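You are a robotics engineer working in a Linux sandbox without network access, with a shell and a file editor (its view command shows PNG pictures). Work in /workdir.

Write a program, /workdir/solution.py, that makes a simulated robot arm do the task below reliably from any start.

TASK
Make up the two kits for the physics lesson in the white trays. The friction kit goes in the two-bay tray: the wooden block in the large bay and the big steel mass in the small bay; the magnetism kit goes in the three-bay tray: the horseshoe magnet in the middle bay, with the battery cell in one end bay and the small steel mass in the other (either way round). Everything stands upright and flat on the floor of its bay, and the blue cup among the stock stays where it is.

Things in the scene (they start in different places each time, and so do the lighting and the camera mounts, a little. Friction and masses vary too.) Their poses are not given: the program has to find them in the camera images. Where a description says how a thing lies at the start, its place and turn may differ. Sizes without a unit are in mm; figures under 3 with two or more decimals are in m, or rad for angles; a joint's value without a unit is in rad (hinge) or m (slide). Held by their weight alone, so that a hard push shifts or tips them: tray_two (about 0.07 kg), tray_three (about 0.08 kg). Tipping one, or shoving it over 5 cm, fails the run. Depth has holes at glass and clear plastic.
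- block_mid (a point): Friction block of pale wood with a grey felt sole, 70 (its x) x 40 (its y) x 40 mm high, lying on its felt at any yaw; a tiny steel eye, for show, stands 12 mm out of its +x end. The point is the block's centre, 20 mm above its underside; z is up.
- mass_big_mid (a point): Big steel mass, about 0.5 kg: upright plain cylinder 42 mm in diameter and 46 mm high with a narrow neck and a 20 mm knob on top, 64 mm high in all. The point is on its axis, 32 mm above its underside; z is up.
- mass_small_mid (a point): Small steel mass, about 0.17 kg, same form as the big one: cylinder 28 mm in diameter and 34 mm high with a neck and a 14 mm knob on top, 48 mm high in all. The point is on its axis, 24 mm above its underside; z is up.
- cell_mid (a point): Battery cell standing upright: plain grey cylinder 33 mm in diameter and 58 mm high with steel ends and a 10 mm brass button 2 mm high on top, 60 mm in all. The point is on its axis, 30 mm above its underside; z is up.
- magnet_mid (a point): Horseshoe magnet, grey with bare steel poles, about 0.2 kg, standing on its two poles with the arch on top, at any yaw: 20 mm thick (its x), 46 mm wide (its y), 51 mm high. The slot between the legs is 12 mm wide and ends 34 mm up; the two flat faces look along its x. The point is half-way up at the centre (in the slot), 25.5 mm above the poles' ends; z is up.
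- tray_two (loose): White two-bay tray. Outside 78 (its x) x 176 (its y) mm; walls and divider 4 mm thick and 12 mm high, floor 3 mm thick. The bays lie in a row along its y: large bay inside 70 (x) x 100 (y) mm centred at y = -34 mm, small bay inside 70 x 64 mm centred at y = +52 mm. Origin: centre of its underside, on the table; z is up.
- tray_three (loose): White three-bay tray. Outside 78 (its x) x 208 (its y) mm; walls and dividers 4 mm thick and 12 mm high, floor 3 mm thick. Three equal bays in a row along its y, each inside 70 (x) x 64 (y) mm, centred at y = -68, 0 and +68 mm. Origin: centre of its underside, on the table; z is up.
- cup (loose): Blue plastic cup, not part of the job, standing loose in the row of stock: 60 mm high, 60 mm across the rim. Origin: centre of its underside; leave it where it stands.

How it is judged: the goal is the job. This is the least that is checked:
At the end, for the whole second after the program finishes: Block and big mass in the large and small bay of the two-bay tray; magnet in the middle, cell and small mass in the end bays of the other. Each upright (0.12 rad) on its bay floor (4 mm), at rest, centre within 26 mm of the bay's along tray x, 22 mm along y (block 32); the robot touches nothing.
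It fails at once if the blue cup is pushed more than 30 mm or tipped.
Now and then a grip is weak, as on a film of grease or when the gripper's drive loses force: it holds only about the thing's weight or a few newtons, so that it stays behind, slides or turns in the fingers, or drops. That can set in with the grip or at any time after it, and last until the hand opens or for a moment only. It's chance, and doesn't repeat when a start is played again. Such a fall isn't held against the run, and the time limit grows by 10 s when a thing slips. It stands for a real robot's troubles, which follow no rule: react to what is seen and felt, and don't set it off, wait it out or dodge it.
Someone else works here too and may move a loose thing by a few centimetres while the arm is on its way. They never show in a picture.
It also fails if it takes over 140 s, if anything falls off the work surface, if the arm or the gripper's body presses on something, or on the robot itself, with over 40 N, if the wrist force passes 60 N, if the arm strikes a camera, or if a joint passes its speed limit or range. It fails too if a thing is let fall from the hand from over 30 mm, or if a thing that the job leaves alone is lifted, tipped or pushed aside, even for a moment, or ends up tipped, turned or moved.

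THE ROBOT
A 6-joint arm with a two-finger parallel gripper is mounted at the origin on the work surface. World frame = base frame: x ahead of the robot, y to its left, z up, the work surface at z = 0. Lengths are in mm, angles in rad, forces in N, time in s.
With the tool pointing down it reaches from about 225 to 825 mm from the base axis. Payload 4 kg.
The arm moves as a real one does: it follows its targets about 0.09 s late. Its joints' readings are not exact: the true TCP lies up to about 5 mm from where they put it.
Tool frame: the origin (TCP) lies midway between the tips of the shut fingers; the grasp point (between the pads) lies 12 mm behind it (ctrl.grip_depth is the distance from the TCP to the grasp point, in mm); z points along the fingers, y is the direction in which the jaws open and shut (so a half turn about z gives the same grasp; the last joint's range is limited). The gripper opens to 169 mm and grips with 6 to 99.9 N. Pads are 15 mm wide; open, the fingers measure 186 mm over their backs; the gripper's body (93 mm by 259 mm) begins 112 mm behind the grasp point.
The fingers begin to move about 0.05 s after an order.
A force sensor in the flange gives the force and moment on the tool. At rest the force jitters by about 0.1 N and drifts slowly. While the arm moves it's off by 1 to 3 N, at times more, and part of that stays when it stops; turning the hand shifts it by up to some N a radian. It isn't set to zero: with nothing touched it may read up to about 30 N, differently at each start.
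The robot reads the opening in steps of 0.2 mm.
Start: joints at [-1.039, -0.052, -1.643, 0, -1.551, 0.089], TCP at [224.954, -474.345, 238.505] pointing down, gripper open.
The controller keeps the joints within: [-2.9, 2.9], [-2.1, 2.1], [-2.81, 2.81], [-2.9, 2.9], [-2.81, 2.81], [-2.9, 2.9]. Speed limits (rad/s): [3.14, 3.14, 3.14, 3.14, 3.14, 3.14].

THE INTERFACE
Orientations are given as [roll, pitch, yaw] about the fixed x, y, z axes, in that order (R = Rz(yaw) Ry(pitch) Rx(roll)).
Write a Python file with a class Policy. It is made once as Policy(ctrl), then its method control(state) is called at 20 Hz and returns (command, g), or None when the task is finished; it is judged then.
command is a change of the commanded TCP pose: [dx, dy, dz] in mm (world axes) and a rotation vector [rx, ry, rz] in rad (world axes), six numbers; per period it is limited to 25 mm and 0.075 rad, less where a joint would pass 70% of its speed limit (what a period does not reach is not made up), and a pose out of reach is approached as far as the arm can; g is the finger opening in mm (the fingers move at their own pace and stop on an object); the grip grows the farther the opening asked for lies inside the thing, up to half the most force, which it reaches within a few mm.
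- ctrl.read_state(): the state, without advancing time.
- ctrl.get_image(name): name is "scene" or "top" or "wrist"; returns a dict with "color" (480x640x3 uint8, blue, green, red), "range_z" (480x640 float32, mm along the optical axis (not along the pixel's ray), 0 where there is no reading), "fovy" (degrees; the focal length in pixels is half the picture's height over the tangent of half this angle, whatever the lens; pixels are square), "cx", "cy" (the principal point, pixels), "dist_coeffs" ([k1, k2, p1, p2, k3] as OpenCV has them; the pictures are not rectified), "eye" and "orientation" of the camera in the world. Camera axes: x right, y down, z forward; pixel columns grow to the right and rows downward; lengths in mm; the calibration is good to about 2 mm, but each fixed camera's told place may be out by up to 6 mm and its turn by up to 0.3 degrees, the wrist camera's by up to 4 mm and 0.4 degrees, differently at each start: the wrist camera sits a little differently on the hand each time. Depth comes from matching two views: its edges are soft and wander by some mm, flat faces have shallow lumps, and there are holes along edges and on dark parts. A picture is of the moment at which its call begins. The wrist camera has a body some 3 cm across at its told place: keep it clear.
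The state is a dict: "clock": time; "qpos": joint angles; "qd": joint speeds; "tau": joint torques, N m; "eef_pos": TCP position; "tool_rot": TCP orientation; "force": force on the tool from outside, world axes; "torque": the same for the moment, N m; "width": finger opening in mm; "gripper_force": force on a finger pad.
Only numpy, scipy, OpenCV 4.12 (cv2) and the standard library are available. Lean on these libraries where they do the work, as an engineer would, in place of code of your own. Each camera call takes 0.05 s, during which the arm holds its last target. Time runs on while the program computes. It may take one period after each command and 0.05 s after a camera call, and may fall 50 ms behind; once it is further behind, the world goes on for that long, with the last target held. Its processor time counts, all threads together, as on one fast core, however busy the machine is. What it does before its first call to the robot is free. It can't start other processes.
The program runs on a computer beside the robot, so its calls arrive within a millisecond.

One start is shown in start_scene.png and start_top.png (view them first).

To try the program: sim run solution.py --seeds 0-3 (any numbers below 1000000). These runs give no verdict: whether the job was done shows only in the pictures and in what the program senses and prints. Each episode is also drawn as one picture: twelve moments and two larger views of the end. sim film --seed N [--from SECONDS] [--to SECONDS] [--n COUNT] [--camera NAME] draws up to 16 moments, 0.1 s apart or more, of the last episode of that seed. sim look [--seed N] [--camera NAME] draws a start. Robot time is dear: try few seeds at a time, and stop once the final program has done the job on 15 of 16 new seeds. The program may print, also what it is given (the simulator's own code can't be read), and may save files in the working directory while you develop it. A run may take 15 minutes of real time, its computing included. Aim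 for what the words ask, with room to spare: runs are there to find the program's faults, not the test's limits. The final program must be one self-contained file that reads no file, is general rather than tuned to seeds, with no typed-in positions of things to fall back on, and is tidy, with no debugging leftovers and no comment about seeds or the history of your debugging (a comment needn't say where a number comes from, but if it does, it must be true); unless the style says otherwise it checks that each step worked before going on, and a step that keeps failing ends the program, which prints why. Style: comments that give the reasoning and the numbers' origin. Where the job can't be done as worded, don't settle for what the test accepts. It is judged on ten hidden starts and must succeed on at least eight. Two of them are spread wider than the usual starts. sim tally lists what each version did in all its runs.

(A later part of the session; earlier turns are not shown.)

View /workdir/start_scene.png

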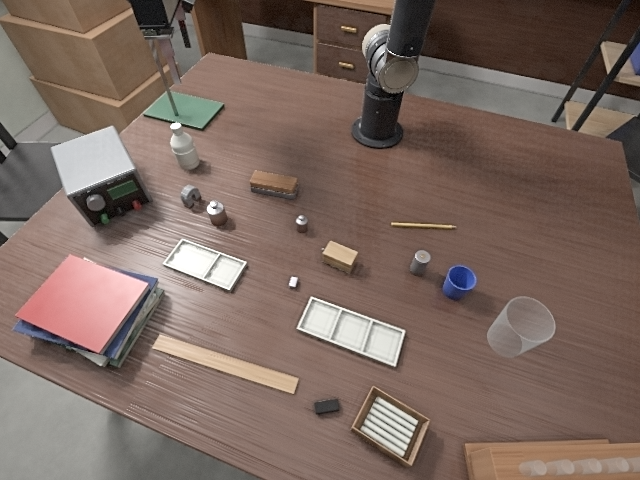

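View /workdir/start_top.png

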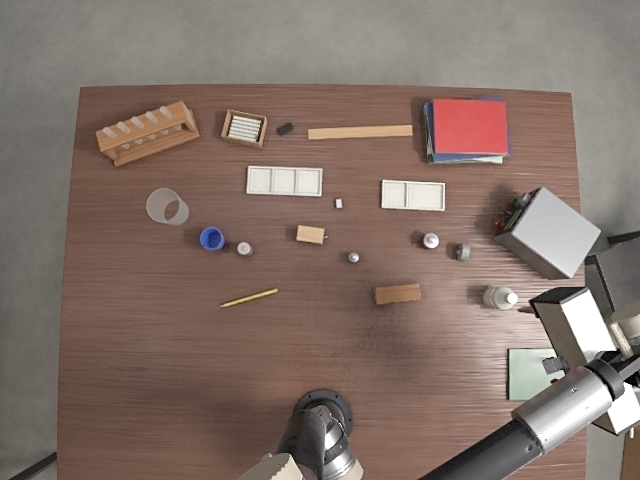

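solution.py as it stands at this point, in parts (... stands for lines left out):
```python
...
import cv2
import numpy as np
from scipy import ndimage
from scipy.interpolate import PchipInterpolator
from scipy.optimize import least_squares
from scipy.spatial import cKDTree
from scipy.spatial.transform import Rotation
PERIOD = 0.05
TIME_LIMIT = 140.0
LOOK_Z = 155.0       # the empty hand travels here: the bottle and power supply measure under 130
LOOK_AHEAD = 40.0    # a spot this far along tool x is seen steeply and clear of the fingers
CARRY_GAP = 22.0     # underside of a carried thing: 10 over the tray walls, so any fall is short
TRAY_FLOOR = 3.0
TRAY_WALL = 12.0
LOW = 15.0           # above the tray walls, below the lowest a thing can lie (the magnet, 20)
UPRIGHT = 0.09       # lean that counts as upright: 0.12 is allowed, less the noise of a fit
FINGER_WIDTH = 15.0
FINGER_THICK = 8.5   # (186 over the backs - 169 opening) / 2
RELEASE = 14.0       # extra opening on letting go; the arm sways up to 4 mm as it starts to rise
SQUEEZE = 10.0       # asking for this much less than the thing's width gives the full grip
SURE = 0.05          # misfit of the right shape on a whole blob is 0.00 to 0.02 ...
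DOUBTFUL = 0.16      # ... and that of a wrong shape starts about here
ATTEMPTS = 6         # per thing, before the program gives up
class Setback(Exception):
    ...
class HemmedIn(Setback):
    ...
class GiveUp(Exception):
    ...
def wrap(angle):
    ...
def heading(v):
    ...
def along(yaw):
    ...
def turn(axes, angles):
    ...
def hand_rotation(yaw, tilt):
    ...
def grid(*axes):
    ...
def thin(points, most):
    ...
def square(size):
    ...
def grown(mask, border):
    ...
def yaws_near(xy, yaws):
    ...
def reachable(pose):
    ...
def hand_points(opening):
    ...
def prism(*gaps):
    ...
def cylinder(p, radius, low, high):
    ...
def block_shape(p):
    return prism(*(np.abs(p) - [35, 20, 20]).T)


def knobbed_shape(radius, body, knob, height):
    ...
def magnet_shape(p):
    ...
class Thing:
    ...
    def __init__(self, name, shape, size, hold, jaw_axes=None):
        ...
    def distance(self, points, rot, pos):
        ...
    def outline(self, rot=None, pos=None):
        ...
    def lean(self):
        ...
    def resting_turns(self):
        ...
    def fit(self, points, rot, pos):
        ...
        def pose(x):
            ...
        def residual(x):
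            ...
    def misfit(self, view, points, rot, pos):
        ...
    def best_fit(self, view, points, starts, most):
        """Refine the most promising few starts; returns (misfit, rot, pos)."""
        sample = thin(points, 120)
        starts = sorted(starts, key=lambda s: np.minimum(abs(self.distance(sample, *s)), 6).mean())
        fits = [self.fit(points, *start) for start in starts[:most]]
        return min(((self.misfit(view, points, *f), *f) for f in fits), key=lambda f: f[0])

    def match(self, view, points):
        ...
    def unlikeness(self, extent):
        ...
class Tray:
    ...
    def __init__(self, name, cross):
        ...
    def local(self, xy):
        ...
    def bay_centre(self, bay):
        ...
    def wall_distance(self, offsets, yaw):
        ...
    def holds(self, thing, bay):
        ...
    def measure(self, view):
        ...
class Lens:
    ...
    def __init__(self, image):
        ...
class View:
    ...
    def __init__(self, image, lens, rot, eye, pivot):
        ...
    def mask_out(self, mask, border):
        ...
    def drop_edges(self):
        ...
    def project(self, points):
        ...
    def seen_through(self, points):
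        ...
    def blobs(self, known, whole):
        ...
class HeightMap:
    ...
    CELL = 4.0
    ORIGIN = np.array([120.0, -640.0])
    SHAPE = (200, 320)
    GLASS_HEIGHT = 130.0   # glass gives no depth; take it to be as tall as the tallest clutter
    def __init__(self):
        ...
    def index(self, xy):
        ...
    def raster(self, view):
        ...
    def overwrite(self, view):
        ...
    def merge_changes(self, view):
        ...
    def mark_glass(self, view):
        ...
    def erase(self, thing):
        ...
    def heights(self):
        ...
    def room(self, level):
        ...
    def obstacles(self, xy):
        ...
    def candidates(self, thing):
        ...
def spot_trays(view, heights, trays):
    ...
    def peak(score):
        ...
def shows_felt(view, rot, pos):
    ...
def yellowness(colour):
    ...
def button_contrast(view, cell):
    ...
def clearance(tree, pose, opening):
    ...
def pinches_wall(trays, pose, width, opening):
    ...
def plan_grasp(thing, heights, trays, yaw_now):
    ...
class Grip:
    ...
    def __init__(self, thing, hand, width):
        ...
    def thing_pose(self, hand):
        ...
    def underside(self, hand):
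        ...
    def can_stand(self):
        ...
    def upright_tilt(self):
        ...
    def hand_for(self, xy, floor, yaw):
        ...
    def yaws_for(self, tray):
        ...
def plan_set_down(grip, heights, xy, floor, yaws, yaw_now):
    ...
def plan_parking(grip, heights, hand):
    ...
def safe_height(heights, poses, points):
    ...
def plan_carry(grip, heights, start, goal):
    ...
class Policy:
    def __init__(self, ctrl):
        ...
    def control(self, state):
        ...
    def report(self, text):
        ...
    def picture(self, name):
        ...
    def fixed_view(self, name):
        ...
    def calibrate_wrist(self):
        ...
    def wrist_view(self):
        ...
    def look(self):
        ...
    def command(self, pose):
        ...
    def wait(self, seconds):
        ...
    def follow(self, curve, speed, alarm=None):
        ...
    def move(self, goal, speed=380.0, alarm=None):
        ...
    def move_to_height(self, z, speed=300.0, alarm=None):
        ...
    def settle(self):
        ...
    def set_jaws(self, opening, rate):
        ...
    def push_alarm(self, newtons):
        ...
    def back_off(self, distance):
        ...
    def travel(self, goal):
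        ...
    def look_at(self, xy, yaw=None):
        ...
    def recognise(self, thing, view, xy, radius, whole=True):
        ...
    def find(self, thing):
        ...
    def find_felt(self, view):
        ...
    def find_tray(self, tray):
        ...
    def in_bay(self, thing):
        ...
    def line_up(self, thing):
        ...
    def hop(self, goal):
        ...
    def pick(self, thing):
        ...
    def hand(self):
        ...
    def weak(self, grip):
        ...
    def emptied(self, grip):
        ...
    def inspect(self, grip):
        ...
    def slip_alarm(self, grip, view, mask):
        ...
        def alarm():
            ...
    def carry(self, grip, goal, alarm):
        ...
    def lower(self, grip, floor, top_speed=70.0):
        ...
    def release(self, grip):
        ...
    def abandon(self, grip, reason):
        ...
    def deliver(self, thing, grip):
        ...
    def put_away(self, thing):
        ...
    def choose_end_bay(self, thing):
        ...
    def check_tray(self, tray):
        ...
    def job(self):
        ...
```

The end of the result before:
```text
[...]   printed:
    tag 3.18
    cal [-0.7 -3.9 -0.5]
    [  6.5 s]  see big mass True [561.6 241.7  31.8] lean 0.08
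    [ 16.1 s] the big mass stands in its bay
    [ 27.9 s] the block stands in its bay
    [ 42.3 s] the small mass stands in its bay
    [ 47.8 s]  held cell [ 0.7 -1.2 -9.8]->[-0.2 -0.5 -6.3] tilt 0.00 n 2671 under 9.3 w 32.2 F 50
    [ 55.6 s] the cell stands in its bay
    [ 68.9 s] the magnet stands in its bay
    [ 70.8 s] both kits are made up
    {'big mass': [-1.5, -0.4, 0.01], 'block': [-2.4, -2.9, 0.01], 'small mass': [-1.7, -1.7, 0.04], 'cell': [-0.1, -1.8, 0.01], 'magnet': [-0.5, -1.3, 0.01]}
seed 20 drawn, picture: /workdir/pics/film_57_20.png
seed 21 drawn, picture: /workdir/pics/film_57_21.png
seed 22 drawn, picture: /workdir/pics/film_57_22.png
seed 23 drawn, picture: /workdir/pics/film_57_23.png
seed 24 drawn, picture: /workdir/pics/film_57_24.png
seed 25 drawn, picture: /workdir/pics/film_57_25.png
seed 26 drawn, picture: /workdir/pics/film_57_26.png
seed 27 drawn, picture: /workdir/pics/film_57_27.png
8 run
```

```bash
cd /workdir; python3 - <<'E'
import numpy as np
for t in '12.23 7.29 4.64 14.82 1.88 1.16 6.17 3.18'.split():
    T=np.load(f'd/tr_{t}.npy');w,F,g=T[:,12],T[:,13],T[:,14]
    held=(w-g>8)&(np.r_[0,np.diff(g)]==0)&(np.r_[0,0,0,0,g[4:]-g[:-4]]==0)&(w<50)
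    low=held&(F<40); idx=np.flatnonzero(low)
    runs=np.split(idx,np.flatnonzero(np.diff(idx)>1)+1) if len(idx) else []
    print(t,[(round(T[r[0],0],1),len(r),round(F[r].min())) for r in runs].__repr__().replace('np.float64',''))
E
python3 - <<'E'
s=open('/workdir/solution.py').read()
def rep(a,b):
    global s
    assert s.count(a)==1,(s.count(a),a); s=s.replace(a,b)
rep('''    return prism(*(np.abs(p) - [35, 20, 20]).T)
''','''    """The box.  Points where the eye could be, at either end, count as lying on it."""
    eye = prism(np.abs(p[:, 0]) - 49, np.hypot(p[:, 1], p[:, 2]) - 9)
    return np.minimum(prism(*(np.abs(p) - [35, 20, 20]).T), np.maximum(eye, 0))
''')
rep('''        return min(((self.misfit(view, points, *f), *f) for f in fits), key=lambda f: f[0])
''','''        misfit, rot, pos = min(((self.misfit(view, points, *f), *f) for f in fits), key=lambda f: f[0])
        # Seen from above, a small top fixes the lean only to 0.08 rad: prefer plumb if that fits too.
        if rot[2, 2] > np.cos(0.15):
            plumb, pivot = turn("z", heading(rot[:, 0])), points.mean(0)
            moved = pivot + plumb @ rot.T @ (pos - pivot)
            plumb_misfit = self.misfit(view, points, plumb, moved)
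            if plumb_misfit < misfit + 0.015:
                return plumb_misfit, plumb, moved
        return misfit, rot, pos
''')
open('/workdir/solution.py','w').write(s)
E
cd /workdir; sed -i 's/v.blobs(\[\])/v.blobs([],True)/; /^top=T/,/^for t in P.things: print/{/^top=\|^T(.spot\|^T(.cal/!d}' off.py; python3 off.py | grep mass | cut -c1-230
```

```bash
cd /workdir; cat -n solution.py | sed -n '1,2000p' | awk 'length>118' | cut -c1-60; sed -n '/^class Policy/,$p' solution.py
```

```text
12.23 [((26.1), 40, 24)]
7.29 []
4.64 [((25.3), 22, 1), ((32.1), 82, 30), ((61.3), 2, 13)]
14.82 [((10.2), 21, 11)]
1.88 [((24.5), 3, 7)]
1.16 [((22.7), 46, 10)]
6.17 [((22.8), 21, 3)]
3.18 [((47.5), 1, 13)]
   355 [ 545. -249.   26.] ['big mass 0.64', 'block 2.36', 'small mass 0.22 [ 532.2 -245.5   30. ] lean 0.71', 'cell 0.81', 'magnet 1.12'] 0.25
   155 [532. 271.  24.] ['big mass inf', 'block 3.30', 'small mass 0.59', 'cell 1.66', 'magnet 0.89'] 0.19
   1484 [ 532. -176.   58.] ['big mass 0.47', 'block inf', 'small mass 0.59', 'cell 0.00 [ 531.  -174.5   30.1] lean 0.00', 'magnet 0.24 [ 531.7 -175.2   34.3] lean 0.00'] 0.11
   4314 [ 509. -255.   40.] ['big mass 0.44', 'block 0.00 [ 507.3 -253.2   20.2] lean 0.00', 'small mass 0.70', 'cell 0.43', 'magnet 0.50'] 0.19
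   1428 [516. 264.  48.] ['big mass 0.53', 'block 0.92', 'small mass 0.36 [512.2 261.3  34.6] lean 0.87', 'cell 0.77', 'magnet 0.00 [516.6 267.   25.8] lean 0.00'] 0.09
   1857 [496. 147.  51.] ['big mass 0.00 [493.1 147.4  32.6] lean 0.00', 'block 1.11', 'small mass inf', 'cell 0.37 [494.2 145.7  35.3] lean 0.00', 'magnet 0.72'] 0.09
   1351 [496. 148.  47.] ['big mass 0.30 [491.3 146.2  32. ] lean 1.23', 'block 0.42', 'small mass 0.45', 'cell 0.68', 'magnet 0.39 [490.1 146.9  25.3] lean 1.49'] 0.24
   506 [495. 146.  64.] ['big mass 0.00 [493.1 145.9  32. ] lean 0.00', 'block 0.87', 'small mass inf', 'cell 0.11 [493.6 147.   35. ] lean 0.16', 'magnet 0.18 [493.  147.4  38.9] lean 0.00'] 0.13
   1933 [493. 144.  51.] ['big mass 0.00 [493.2 146.6  32.6] lean 0.00', 'block 1.07', 'small mass inf', 'cell 0.37 [494.7 145.5  35. ] lean 0.00', 'magnet 0.72'] 0.11
   1410 [492. 144.  47.] ['big mass 0.28 [493.9 142.8  31.6] lean 1.26', 'block 0.47', 'small mass 0.42', 'cell 0.72', 'magnet 0.36 [494.8 148.4  25.5] lean 1.47'] 0.22
   523 [494. 145.  64.] ['big mass 0.00 [496.3 145.3  32. ] lean 0.00', 'block 0.79', 'small mass inf', 'cell 0.11 [492.9 144.7  35.1] lean 0.00', 'magnet 0.20 [495.9 146.4  38.8] lean 0.00'] 0.15
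   609 [ 532. -176.   58.] ['big mass 0.52', 'block inf', 'small mass 0.84', 'cell 0.00 [ 533.  -174.9   29.9] lean 0.00', 'magnet 0.22 [ 532.9 -175.2   34.1] lean 0.05'] 0.12
   2007 [ 510. -255.   40.] ['big mass 0.44', 'block 0.00 [ 509.6 -254.5   20.1] lean 0.00', 'small mass 0.69', 'cell 0.43', 'magnet 0.50'] 0.28
   890 [ 404. -317.   42.] ['big mass 1.27', 'block inf', 'small mass 1.73', 'cell 1.40', 'magnet 1.28'] 0.17
   4436 [796. 230.  21.] ['big mass inf', 'block inf', 'small mass 0.92', 'cell inf', 'magnet 0.61'] 0.07
   974 [ 538. -171.   48.] ['big mass 0.42', 'block inf', 'small mass 0.46', 'cell 0.00 [ 534.4 -178.2   30.2] lean 0.00', 'magnet 0.22 [ 529.5 -186.1   34.8] lean 1.61'] 0.13
   2294 [ 513. -250.   36.] ['big mass 0.46', 'block 0.00 [ 511.4 -257.2   20.2] lean 0.00', 'small mass 0.66', 'cell 0.38 [ 512.4 -252.7   26.1] lean 1.58', 'magnet 0.48'] 0.23
   777 [520. 264.  42.] ['big mass 0.34 [513.  269.8  30.4] lean 1.57', 'block 0.94', 'small mass 0.99', 'cell 0.84', 'magnet 0.00 [516.3 267.5  25.7] lean 0.00'] 0.09
   915 [501. 143.  47.] ['big mass 0.01 [492.8 146.6  32.8] lean 0.00', 'block 1.45', 'small mass inf', 'cell 0.41', 'magnet 0.47'] 0.1
```

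```text
   398	            for part in [blob] + [pieces == k for k i
  1115	        The jaws show at once when it is gone or thei
class Policy:
    def __init__(self, ctrl):
        cv2.setNumThreads(1)
        self.two = Tray("two-bay tray", [-86, 18, 86])
        self.three = Tray("three-bay tray", [-102, -34, 34, 102])
        self.trays = (self.two, self.three)
        self.block = Thing("block", block_shape, (70, 40, 40), 1, jaw_axes=(1, 0))
        self.big = Thing("big mass", knobbed_shape(21, 46, 10, 64), (42, 42, 64), -7)
        self.magnet = Thing("magnet", magnet_shape, (20, 46, 51), 1.5, jaw_axes=(0, 1))
        self.cell = Thing("cell", knobbed_shape(16.5, 58, 5, 60), (33, 33, 60), -3)
        self.small = Thing("small mass", knobbed_shape(14, 34, 7, 48), (28, 28, 48), -4)
        # Round things go first: if one falls and rolls in its bay, no neighbour is in the way yet.
        self.things = [self.big, self.block, self.small, self.cell, self.magnet]
        self.heights = HeightMap()
        self.lenses = {}
        self.block_fell = False          # it may then lie on any of its long faces
        self.table_z = 0.0               # the table's height in the robot's own readings

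        self.ctrl = ctrl
        self.state = ctrl.read_state()
        self.sent_pos = np.array(self.state["eef_pos"], float)
        self.sent_rot = turn("xyz", self.state["tool_rot"])
        self.pose = np.r_[self.sent_pos, self.state["tool_rot"][2], 0.0]
        self.opening = self.state["width"]
        self.steps = self.job()

    def control(self, state):
        self.state = state
        try:
            return next(self.steps, None)
        except GiveUp as reason:
            self.report(f"giving up: {reason}")
            return None

    def report(self, text):
        print(f"[{self.state['clock']:5.1f} s] {text}")

    # ------------------------------------------------------------------------------ cameras

    def picture(self, name):
        image = self.ctrl.get_image(name)
        if name not in self.lenses:
            self.lenses[name] = Lens(image)
        return image, self.lenses[name], turn("xyz", image["orientation"]), np.array(image["eye"])

    def fixed_view(self, name):
        """A fixed camera's view with the arm and whatever it holds taken out."""
        image, lens, rot, eye = self.picture(name)
        view = View(image, lens, rot, eye, eye)
        x, y, z = cv2.split(view.points)
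        arm = (z > 138) | ((z > LOW) & (np.hypot(x - float(self.pose[0]), y - float(self.pose[1])) < 60))
        view.mask_out(view.valid & arm, 5)
        if name == "scene":
            view.drop_edges()
        return view

    def calibrate_wrist(self):
        """Find the wrist camera's place on the hand from the open fingers.

        Their inner faces lie at y = +-width / 2, their near sides at x = half a pad's width, and
        the pads end in a 3 mm ledge at z = -70 (the mean reading over many camera mountings).
        With that, what the camera measures is right relative to the fingers, whatever the errors
        of the mount and of the joint readings.
        """
        image, lens, rot, eye = self.picture("wrist")
        tool, half = turn("xyz", self.state["tool_rot"]), self.state["width"] / 2
        self.mount_rot, self.mount_pos = tool.T @ rot, tool.T @ (eye - self.state["eef_pos"])
        points = (lens.rays * image["range_z"][..., None]).reshape(-1, 3) @ self.mount_rot.T + self.mount_pos
        points = points[np.abs(points[:, 0]) < 16]
        errors, ledge = [], []
        for side in (-1, 1):
            x, y, z = points[np.abs(side * points[:, 1] - half - 3) < 14].T
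            pad = np.abs(z + 32) < 22
            if pad.sum() < 100:
                raise GiveUp("the wrist camera does not see the fingers")
            across = np.abs(x - np.percentile(x[pad], 85) + FINGER_WIDTH / 2) < 5
            face = np.median(y[pad & across])
            behind = side * (y - face)
            errors.append([np.median(x[pad & (behind > 2.5)]) - FINGER_WIDTH / 2, face - side * half])
            ledge.extend(z[across & (np.abs(z + 70) < 10) & (behind > 0.9) & (behind < 2.4)] + 70)
        self.mount_pos -= np.r_[np.mean(errors, 0), np.median(ledge) if len(ledge) > 30 else 0]

    def wrist_view(self):
        """The wrist camera's view with the hand taken out; the hand must be at rest."""
        state = self.ctrl.read_state()
        image, lens, _, _ = self.picture("wrist")
        tool, tcp = turn("xyz", state["tool_rot"]), np.array(state["eef_pos"])
        view = View(image, lens, tool @ self.mount_rot, tcp + tool @ self.mount_pos, tcp)
        x, y, z = cv2.split(cv2.transform(lens.rays * view.depth[..., None],
                                          np.c_[self.mount_rot, self.mount_pos]))
        beyond = np.abs(y) - state["width"] / 2
        fingers = (np.abs(x) < 15) & (beyond > -1.5) & (beyond < 16) & (z < 4)
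        view.cut_off |= grown(view.valid & (z < -135), 6)
        view.mask_out(view.valid & (fingers | (z < -100)), 2)
        view.drop_edges()
        view.in_tool = (x, beyond, z)
        self.pose[2] += self.table_z - view.table_z
        self.table_z = view.table_z
        view.hand = np.r_[tcp - [0, 0, self.table_z], self.pose[3:]]
        return view

    def look(self):
        view = self.wrist_view()
        self.heights.overwrite(view)
        return view

    # ------------------------------------------------------------------------------ moving

    def command(self, pose):
        """The step towards a pose, kept inside the controller's 25 mm and 0.075 rad a period."""
        shift = pose[:3] + [0, 0, self.table_z] - self.sent_pos
        spin = Rotation.from_matrix(hand_rotation(*pose[3:]) @ self.sent_rot.T).as_rotvec()
        scale = 1 / max(1, np.linalg.norm(shift) / 24, np.linalg.norm(spin) / 0.072)
        self.pose = np.array(pose, float)
        self.sent_pos = self.sent_pos + scale * shift
        self.sent_rot = Rotation.from_rotvec(scale * spin).as_matrix() @ self.sent_rot
        return np.r_[shift, spin] * scale, self.opening

    def wait(self, seconds):
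        for _ in range(round(seconds / PERIOD)):
            yield self.command(self.pose)

    def follow(self, curve, speed, alarm=None):
        """Run along curve(u), u from 0 to 1, starting and stopping smoothly.

        Returns False if the alarm stopped it.  The turn rate keeps the last joint, which also
        takes up the base's swing, under the 2.2 rad/s at which the controller drops motion.
        """
        turn_rate = 1.0
        u = np.linspace(0, 1, 41)
        steps = np.diff([curve(k) for k in u], axis=0)
        cost = np.maximum(np.linalg.norm(steps[:, :3], axis=1) / speed,
                          np.linalg.norm(steps[:, 3:], axis=1) / turn_rate) + 1e-6
        cruise = np.r_[0, cost.cumsum()]
        ramp = np.clip(speed / 800, 0.15, 0.45)
        duration = max(cruise[-1] + ramp, 2 * np.sqrt(cruise[-1] * ramp))
        times = np.linspace(0, duration, 200)
        progress = np.sin(np.pi / 2 * np.clip(np.minimum(times, duration - times) / ramp, 0, 1)).cumsum()
        for t in np.arange(PERIOD, duration + PERIOD, PERIOD):
            done = np.interp(t, times, progress / progress[-1])
            yield self.command(curve(np.interp(done * cruise[-1], cruise, u)))
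            if alarm and alarm():
                return False
        return True

    def move(self, goal, speed=380.0, alarm=None):
        start, goal = self.pose.copy(), np.array(goal, float)
        return (yield from self.follow(lambda u: start + u * (goal - start), speed, alarm))

    def move_to_height(self, z, speed=300.0, alarm=None):
        return (yield from self.move(np.r_[self.pose[:2], z, self.pose[3:]], speed, alarm))

    def settle(self):
        """Let the arm catch up; if the controller dropped part of a move, make it up."""
        for _ in range(3):
            yield from self.wait(0.2)
            pos, rot = np.array(self.state["eef_pos"]), turn("xyz", self.state["tool_rot"])
            if (np.linalg.norm(pos - self.sent_pos) < 5
                    and Rotation.from_matrix(rot @ self.sent_rot.T).magnitude() < 0.02):
                return
            yield from self.wait(0.3)
            self.sent_pos = np.array(self.state["eef_pos"], float)
            self.sent_rot = turn("xyz", self.state["tool_rot"])

    def set_jaws(self, opening, rate):
        """Ramp the opening, so that a pad meets or leaves a thing without knocking it."""
        while abs(opening - self.opening) > 1e-6:
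            self.opening += np.clip(opening - self.opening, -rate * PERIOD, rate * PERIOD)
            yield self.command(self.pose)
        yield from self.wait(0.2)

    def push_alarm(self, newtons):
        """An alarm for a rise in the upward force, counted from now as the sensor is not zeroed."""
        base = self.state["force"][2]
        return lambda: self.state["force"][2] - base > newtons

    def back_off(self, distance):
        """Take the target back at once to just above where the hand really is."""
        z = self.state["eef_pos"][2] - self.table_z + distance
        yield self.command(np.r_[self.pose[:2], z, self.pose[3:]])
        yield from self.wait(0.2)

    def travel(self, goal):
        """Take the empty hand to a pose at look height, rising first."""
        if self.pose[2] < LOOK_Z - 10:
            yield from self.move_to_height(LOOK_Z)
        yield from self.move(goal)
        yield from self.settle()

    def look_at(self, xy, yaw=None):
        yaw = heading(xy) if yaw is None else yaw
        self.opening = max(self.opening, 70.0) if self.pose[2] > 100 else self.opening
        yield from self.travel(np.r_[xy - LOOK_AHEAD * along(yaw), LOOK_Z, yaw, 0])
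        return self.look()

    # ------------------------------------------------------------------------------ finding

    def recognise(self, thing, view, xy, radius, whole=True):
        """Update the thing's pose from the blobs within a radius of a spot; returns whether found.

        A fit that is less than sure counts only if no other thing's shape does better.
        """
        known = [t for t in self.things if t is not thing and t.pos is not None]
        blobs = [(np.linalg.norm(np.median(b[:, :2], 0) - xy), b) for b in view.blobs(known, whole)]
        best = (DOUBTFUL, None, None)
        for distance, points in sorted(blobs, key=lambda b: b[0]):
            if distance < radius and best[0] > SURE:
                fit = thing.match(view, points)
                if fit[0] < best[0] and (fit[0] < SURE or all(
                        rival.match(view, points)[0] > fit[0] for rival in self.things if rival is not thing)):
                    best = fit
        if best[1] is None:
            return False
        _, rot, pos = best
        if thing is self.block:   # depth cannot tell its long faces apart: keep to the same top
            top = [0, 0, 1] if thing.rot is None else thing.rot[:, 2]
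            rot = max((rot @ turn("x", k * np.pi / 2) for k in range(4)), key=lambda r: r[:, 2] @ top)
        elif thing is self.cell and thing.rot is not None and rot[:, 2] @ thing.rot[:, 2] < -0.5:
            rot = rot @ turn("x", np.pi)   # nor the cell's ends
        thing.rot, thing.pos = rot, pos
        return True

    def find(self, thing):
        """Get the thing into the wrist camera's view: where it was, else at each likely blob."""
        if thing.pos is not None:
            close = np.linalg.norm(thing.pos[:2] - self.pose[:2]) < 80
            view = yield from self.look_at(thing.pos[:2], self.pose[3] if close else None)
            if self.recognise(thing, view, thing.pos[:2], 200):
                return view
        for fresh in (False, True):
            if fresh:   # swing to the nearer side, out of the top camera's way, and map afresh
                side = np.copysign(0.8, self.pose[1])
                yield from self.travel(np.r_[420 * along(side), 240, side, 0])
                self.heights.overwrite(self.fixed_view("top"))
            others = [t.pos[:2] for t in self.things if t is not thing and t.pos is not None]
            places = [xy for xy in self.heights.candidates(thing)
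                      if all(np.linalg.norm(xy - other) > 20 for other in others)][:3]
            if fresh:   # then sweep the arm's reach, in views that overlap
                places += [radius * along(way * angle) for radius, way in ((420, 1), (560, -1), (700, 1))
                           for angle in (-0.5, 0, 0.5)]
            for xy in places:
                view = yield from self.look_at(xy)
                if self.recognise(thing, view, xy, 200):
                    return view
        raise GiveUp(f"the {thing.name} cannot be found")

    def find_felt(self, view):
        """After a fall, look at the block's three long faces that are not on the table."""
        block = self.block
        faces = [block.rot @ turn("x", k * np.pi / 2) for k in range(4)]
        faces.sort(key=lambda rot: rot[2, 2])   # each turn has one face as its underside; topmost first
        for index, rot in enumerate(faces[:3]):
            if index:   # a side face shows from 110 mm to the side, with the block's length along tool x
                yaw = min(yaws_near(block.pos, heading(rot[:, 0]) + np.array([0, np.pi])),
                          key=lambda y: abs(y - self.pose[3]) + abs(y - heading(block.pos)))
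                view = yield from self.look_at(block.pos[:2] - 110 * along(heading(rot[:, 2])), yaw)
            if shows_felt(view, rot, block.pos):
                break
        else:
            rot = faces[3]
        block.rot, self.block_fell = rot, False

    def find_tray(self, tray):
        """Measure a tray from above; returns the view."""
        for _ in range(2):
            view = yield from self.look_at(tray.xy, yaws_near(tray.xy, tray.yaw + np.pi * (
                abs(wrap(tray.yaw - heading(tray.xy))) > np.pi / 2)))
            if tray.measure(view):
                return view
        raise GiveUp(f"the {tray.name} is not where it was seen")

    def in_bay(self, thing):
        return thing.pos is not None and thing.bay is not None and thing.tray.holds(thing, thing.bay)

    # ------------------------------------------------------------------------------ handling

    def line_up(self, thing):
        """Bring the open fingers just above the thing; returns the grasp pose and its width.

        It is measured again from there, until it is where the plan had it: someone may have moved
        it while the arm was on its way.
        """
        button_sought = False
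        for _ in range(4):
            self.heights.erase(thing)
            plan = plan_grasp(thing, self.heights, self.trays, self.pose[3])
            if plan is None:
                raise HemmedIn("no room for the fingers")
            pose, width, self.opening = plan
            above = np.r_[pose[:2], max(thing.outline()[:, 2].max() + 14, pose[2] + 25), pose[3:]]
            yield from self.hop(above)
            yield from self.settle()
            rot, pos, view = thing.rot, thing.pos, self.look()
            if not self.recognise(thing, view, pos[:2], 90, whole=False):
                raise Setback("it is no longer under the hand")
            if thing is self.cell and thing.lean > UPRIGHT and not button_sought:
                button_sought = True
                if button_contrast(view, thing) < 0.07:
                    thing.rot = thing.rot @ turn("x", np.pi)
                    continue
            axis = thing.jaw_axes[0] if thing.jaw_axes else 2
            turned = np.linalg.norm(np.cross(rot[:, axis], thing.rot[:, axis]))
            pose[:3] += thing.pos - pos
            self.heights.erase(thing)
            gap, _ = clearance(self.heights.obstacles(pose[:2]), pose, self.opening)
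            if (np.linalg.norm(thing.pos - pos) < 6 and turned < 0.12 and gap > 1.5
                    and not pinches_wall(self.trays, pose + [0, 0, 1, 0, 0], width, self.opening)):
                return pose, width
        raise Setback("it does not keep still")

    def hop(self, goal):
        """Move the empty hand to a pose close by, passing over whatever stands in between."""
        height = max(goal[2], safe_height(self.heights, np.linspace(self.pose, goal, 8),
                                          hand_points(self.opening)))
        if np.abs(goal - self.pose)[[0, 1, 3, 4]] @ [1, 1, 60, 200] > 8:
            if self.pose[2] < height - 2:
                yield from self.move_to_height(height)
            yield from self.move(np.r_[goal[:2], height, goal[3:]], 280.0)
        if np.abs(goal - self.pose).max() > 0.01:
            yield from self.move(goal, 200.0)

    def pick(self, thing):
        """Lower the fingers round the thing and shut them; returns the grip."""
        pose, width = yield from self.line_up(thing)
        yield from self.move(np.r_[pose[:2], self.pose[2], pose[3:]], 60.0)
        # The arm yields about 6.5 N/mm and lags 0.09 s: at this speed a blow stays under 40 N.
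        if not (yield from self.move(pose, 42.0, self.push_alarm(7.0))):
            yield from self.back_off(2.5)
            if self.pose[2] > pose[2] + 9:
                raise Setback("the fingers met something on the way down")
        yield from self.wait(0.1)
        yield from self.set_jaws(width - SQUEEZE, 80.0)
        # A thing that leans towards a pad may stay askew, and so wider, until it is lifted.
        askew = thing.size[2] * min(abs(hand_rotation(*pose[3:])[:, 1] @ thing.rot[:, 2]), 0.3)
        found = self.state["width"]
        if not -3 < found - width < 2.5 + askew:
            yield from self.set_jaws(max(found, width) + RELEASE, 100.0)
            raise Setback(f"the jaws shut to {found:.0f} mm, not {width:.0f}")
        return Grip(thing, self.hand(), width)

    def hand(self):
        """The hand's pose with its place as read, which may be 2 mm from the one asked for."""
        return np.r_[np.array(self.state["eef_pos"]) - [0, 0, self.table_z], self.pose[3:]]

    def weak(self, grip):
        """Whether the jaws have lost their 50 N or their hold on the thing's full width."""
        return self.state["gripper_force"] < 25 or self.state["width"] < grip.width - 3

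    def emptied(self, grip):
        return self.state["width"] < grip.width - 0.7 * SQUEEZE

    def inspect(self, grip):
        """Measure how the thing sits in the hand; returns (grip or None, view, its pixels)."""
        view, thing = self.wrist_view(), grip.thing
        x, beyond, z = view.in_tool
        mask = view.valid & (beyond < 0) & (np.abs(x) < 50) & (z < 50) & (view.points[..., 2] > LOW)
        rot, pos = grip.thing_pose(view.hand)
        mask[mask] = thing.distance(view.points[mask], rot, pos) < 28
        points = view.points[mask].astype(float)
        if len(points) < 100:
            return None, view, mask
        best = thing.best_fit(view, points, [(rot, pos)], 1)
        if best[0] > 0.25:   # between flat pads it can only have slid down or swung about the jaw axis
            jaw = hand_rotation(*view.hand[3:])[:, 1]
            starts = [(Rotation.from_rotvec(swing * jaw).as_matrix() @ rot, pos - [0, 0, slid])
                      for swing in np.linspace(-1.5, 1.5, 11) for slid in (0, 8, 16, 24, 32)]
            best = min(best, thing.best_fit(view, points, starts, 4), key=lambda f: f[0])
        if best[0] > 0.5:
            return None, view, mask
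        _, thing.rot, thing.pos = best
        mask[mask] = np.abs(thing.distance(points, thing.rot, thing.pos)) < 2.5
        return Grip(thing, view.hand, grip.width), view, mask

    def slip_alarm(self, grip, view, mask):
        """An alarm for the thing moving in the hand.

        The jaws show at once when it is gone or their drive fails.  Sliding or turning shows only in the wrist camera,
        where the depth of a firmly held thing does not change; that is checked every third step.
        """
        depth, calls = view.depth[mask], [0]

        def alarm():
            calls[0] += 1
            if self.weak(grip):
                return True
            if calls[0] % 3:
                return False
            now = self.ctrl.get_image("wrist")["range_z"][mask]
            return np.mean((now > 0) & (np.abs(now - depth) > 4)) > 0.3
        return alarm

    def carry(self, grip, goal, alarm):
        """Take the thing to just above a set-down pose; returns False if the alarm stopped it."""
        start = self.pose.copy()
        mid, gaps = plan_carry(grip, self.heights, start, goal)
        along_way = np.linspace(0, 1, len(gaps))
        poses = start + along_way[:, None] * (goal - start)
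        poses[:, :2] += (2 * along_way * (1 - along_way))[:, None] * (mid - (start[:2] + goal[:2]) / 2)
        poses[:, 2] += gaps - [grip.underside(pose) for pose in poses]
        body = hand_points(grip.width)   # a leaning hand brings its body down among the clutter
        poses[:, 2] = np.maximum(poses[:, 2], safe_height(self.heights, poses, body[body[:, 2] < -70]))
        if poses[0, 2] > start[2] + 3 and not (yield from self.move_to_height(poses[0, 2], 120.0, alarm)):
            return False
        poses[:, 2] += (self.pose[2] - poses[0, 2]) * np.maximum(1 - 3 * along_way, 0)
        # Below about 250 mm/s a thing that lands flat has too little energy to topple, even the magnet.
        return (yield from self.follow(PchipInterpolator(along_way, poses), 195.0, alarm))

    def lower(self, grip, floor, top_speed=70.0):
        """Lower the thing until it touches or is gone; returns how far above the floor it stopped."""
        touch_z = self.pose[2] - grip.underside(self.hand()) + floor
        # Slower as it gets nearer.  In a weak grip the thing slides up the pads with no push to be
        # felt, so the last stage ends 4 mm after it should have touched.
        for above, speed, newtons in ((22, top_speed, 8.0), (4, 35.0, 6.0), (-4, 12.0, 3.0)):
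            pushed = self.push_alarm(newtons)
            if self.pose[2] > touch_z + above + 3 and not (yield from self.move_to_height(
                    touch_z + above, speed, lambda: pushed() or self.emptied(grip))):
                break
        yield from self.back_off(0.0)
        return grip.underside(self.hand()) - floor

    def release(self, grip):
        """Open the jaws and draw the fingers up."""
        if grip.thing is self.block and (self.emptied(grip) or abs(grip.underside(self.hand())) > 6):
            self.block_fell = True
        yield from self.set_jaws(max(grip.width, self.state["width"]) + RELEASE, 70.0)
        grip.thing.rot, grip.thing.pos = grip.thing_pose(self.hand())
        yield from self.move_to_height(self.pose[2] + 40, 150.0)

    def abandon(self, grip, reason):
        """Let go of a thing that is slipping out, once it rests on something or is gone."""
        if not self.emptied(grip):
            yield from self.lower(grip, 0.0, top_speed=35.0)
        yield from self.release(grip)
        raise Setback(reason)

    def deliver(self, thing, grip):
        """Carry a gripped thing to its bay and set it down.

        A grip that has slipped is not trusted any further: unless it is at its bay already, the
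        thing goes down on the nearest bare table, to be gripped afresh.
        """
        tray, slipped, blocked = thing.tray, False, 0
        yield from self.move_to_height(self.pose[2] + CARRY_GAP - grip.underside(self.pose), 80.0,
                                       lambda: self.weak(grip))
        for name in ("top", "scene"):
            self.heights.merge_changes(self.fixed_view(name))
        self.heights.erase(thing)
        for leg in range(7):
            yield from self.settle()
            held, view, mask = (None, None, None) if self.emptied(grip) else self.inspect(grip)
            if held is None:
                yield from self.abandon(grip, "it slipped out of the hand")
            if held.underside(view.hand) < 8:
                yield from self.abandon(held, "the grip does not hold it up")
            slipped |= self.weak(grip) or held.pos[2] - grip.pos[2] > 4
            grip = held
            view.mask_out(mask, 4)
            self.heights.overwrite(view)
            self.heights.erase(thing)

            arrived = np.linalg.norm(thing.pos[:2] - tray.bay_centre(thing.bay)) < 70
            if arrived:
                tray.measure(view)
            floor, goal = TRAY_FLOOR, None
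            if grip.can_stand and blocked < 2 and (arrived or not slipped):
                goal = plan_set_down(grip, self.heights, tray.bay_centre(thing.bay), floor,
                                     grip.yaws_for(tray), self.pose[3])
            if goal is None:
                floor, goal = 0.0, plan_parking(grip, self.heights, self.pose)
            if goal is None:
                yield from self.abandon(grip, "there is no room to put it down")

            if np.abs(goal - self.pose)[[0, 1, 3, 4]] @ [1, 1, 60, 100] > 12:
                alarm = (lambda: self.emptied(grip)) if slipped else self.slip_alarm(grip, view, mask)
                slipped |= not (yield from self.carry(grip, goal, alarm))
                continue
            yield from self.move(np.r_[goal[:2], self.pose[2], goal[3:]], 60.0)
            short = yield from self.lower(grip, floor)
            if short < 6 or (short < 22 and (slipped or self.weak(grip))) or self.emptied(grip):
                yield from self.release(grip)
                if floor == 0:
                    raise Setback("it slipped; put down to be gripped afresh" if slipped
                                  else "put down on the table to be gripped afresh")
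                return
            blocked += 1   # it met something early: rise and look again
            yield from self.move_to_height(self.pose[2] + 15, 80.0)
        yield from self.abandon(grip, "it could not be brought to its bay")

    # ------------------------------------------------------------------------------ the job

    def put_away(self, thing):
        """Work on a thing until it is seen in its bay; returns False if it has to wait."""
        while True:
            view = yield from self.find(thing)
            for tray in self.trays:
                if np.linalg.norm(thing.pos[:2] - tray.xy) < 150:
                    tray.measure(view)
            if thing is self.block and self.block_fell and abs(thing.rot[2, 0]) < 0.6:
                yield from self.find_felt(view)
            if self.in_bay(thing):
                self.report(f"the {thing.name} stands in its bay")
                return True
            if thing.attempts == ATTEMPTS:
                raise GiveUp(f"the {thing.name} is not in its bay after {ATTEMPTS} attempts")
            thing.attempts += 1
            if thing.bay is None:
                self.choose_end_bay(thing)
            try:
                grip = yield from self.pick(thing)
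                yield from self.deliver(thing, grip)
            except Setback as reason:
                self.report(f"{thing.name}: {reason}")
                if isinstance(reason, HemmedIn):
                    return False

    def choose_end_bay(self, thing):
        """The first of cell and small mass takes the nearer end bay, which leaves the other."""
        taken = [t.bay for t in (self.cell, self.small)]
        thing.bay = min((bay for bay in (0, 2) if bay not in taken),
                        key=lambda bay: np.linalg.norm(self.three.bay_centre(bay) - thing.pos[:2]))

    def check_tray(self, tray):
        """Look a finished tray over; returns the things that are not as they should be."""
        view = yield from self.find_tray(tray)
        things = [t for t in self.things if t.tray is tray]
        return [t for t in things
                if not (self.recognise(t, view, tray.bay_centre(t.bay), 40) and self.in_bay(t))]

    def job(self):
        for thing, tray, bay in ((self.block, self.two, 0), (self.big, self.two, 1),
                                 (self.magnet, self.three, 1), (self.cell, self.three, None),
                                 (self.small, self.three, None)):
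            thing.tray, thing.bay = tray, bay
        top = self.fixed_view("top")
        self.heights.overwrite(top)
        self.heights.mark_glass(top)
        spot_trays(top, self.heights, self.trays)
        self.calibrate_wrist()
        trays = sorted(self.trays, key=lambda t: np.linalg.norm(t.xy - self.pose[:2]))
        # A tall stand is close to the start: draw away from it before turning or sinking.
        away = trays[0].xy - self.pose[:2]
        yield from self.move(np.r_[self.pose[:2] + 130 * away / np.linalg.norm(away), self.pose[2:]])
        for tray in trays:
            yield from self.find_tray(tray)

        pending = list(self.things)
        for _ in range(3):
            while pending:
                thing = pending.pop(0)
                if not (yield from self.put_away(thing)):
                    pending.append(thing)
            # Each has been seen in its bay; look again, time allowing, in case one was disturbed since.
            for tray in (self.three, self.two):
                if self.state["clock"] < TIME_LIMIT - 5:
                    pending += yield from self.check_tray(tray)
            if not pending:
                self.report("both kits are made up")
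                return
        raise GiveUp("still out of place: " + ", ".join(t.name for t in pending))
```

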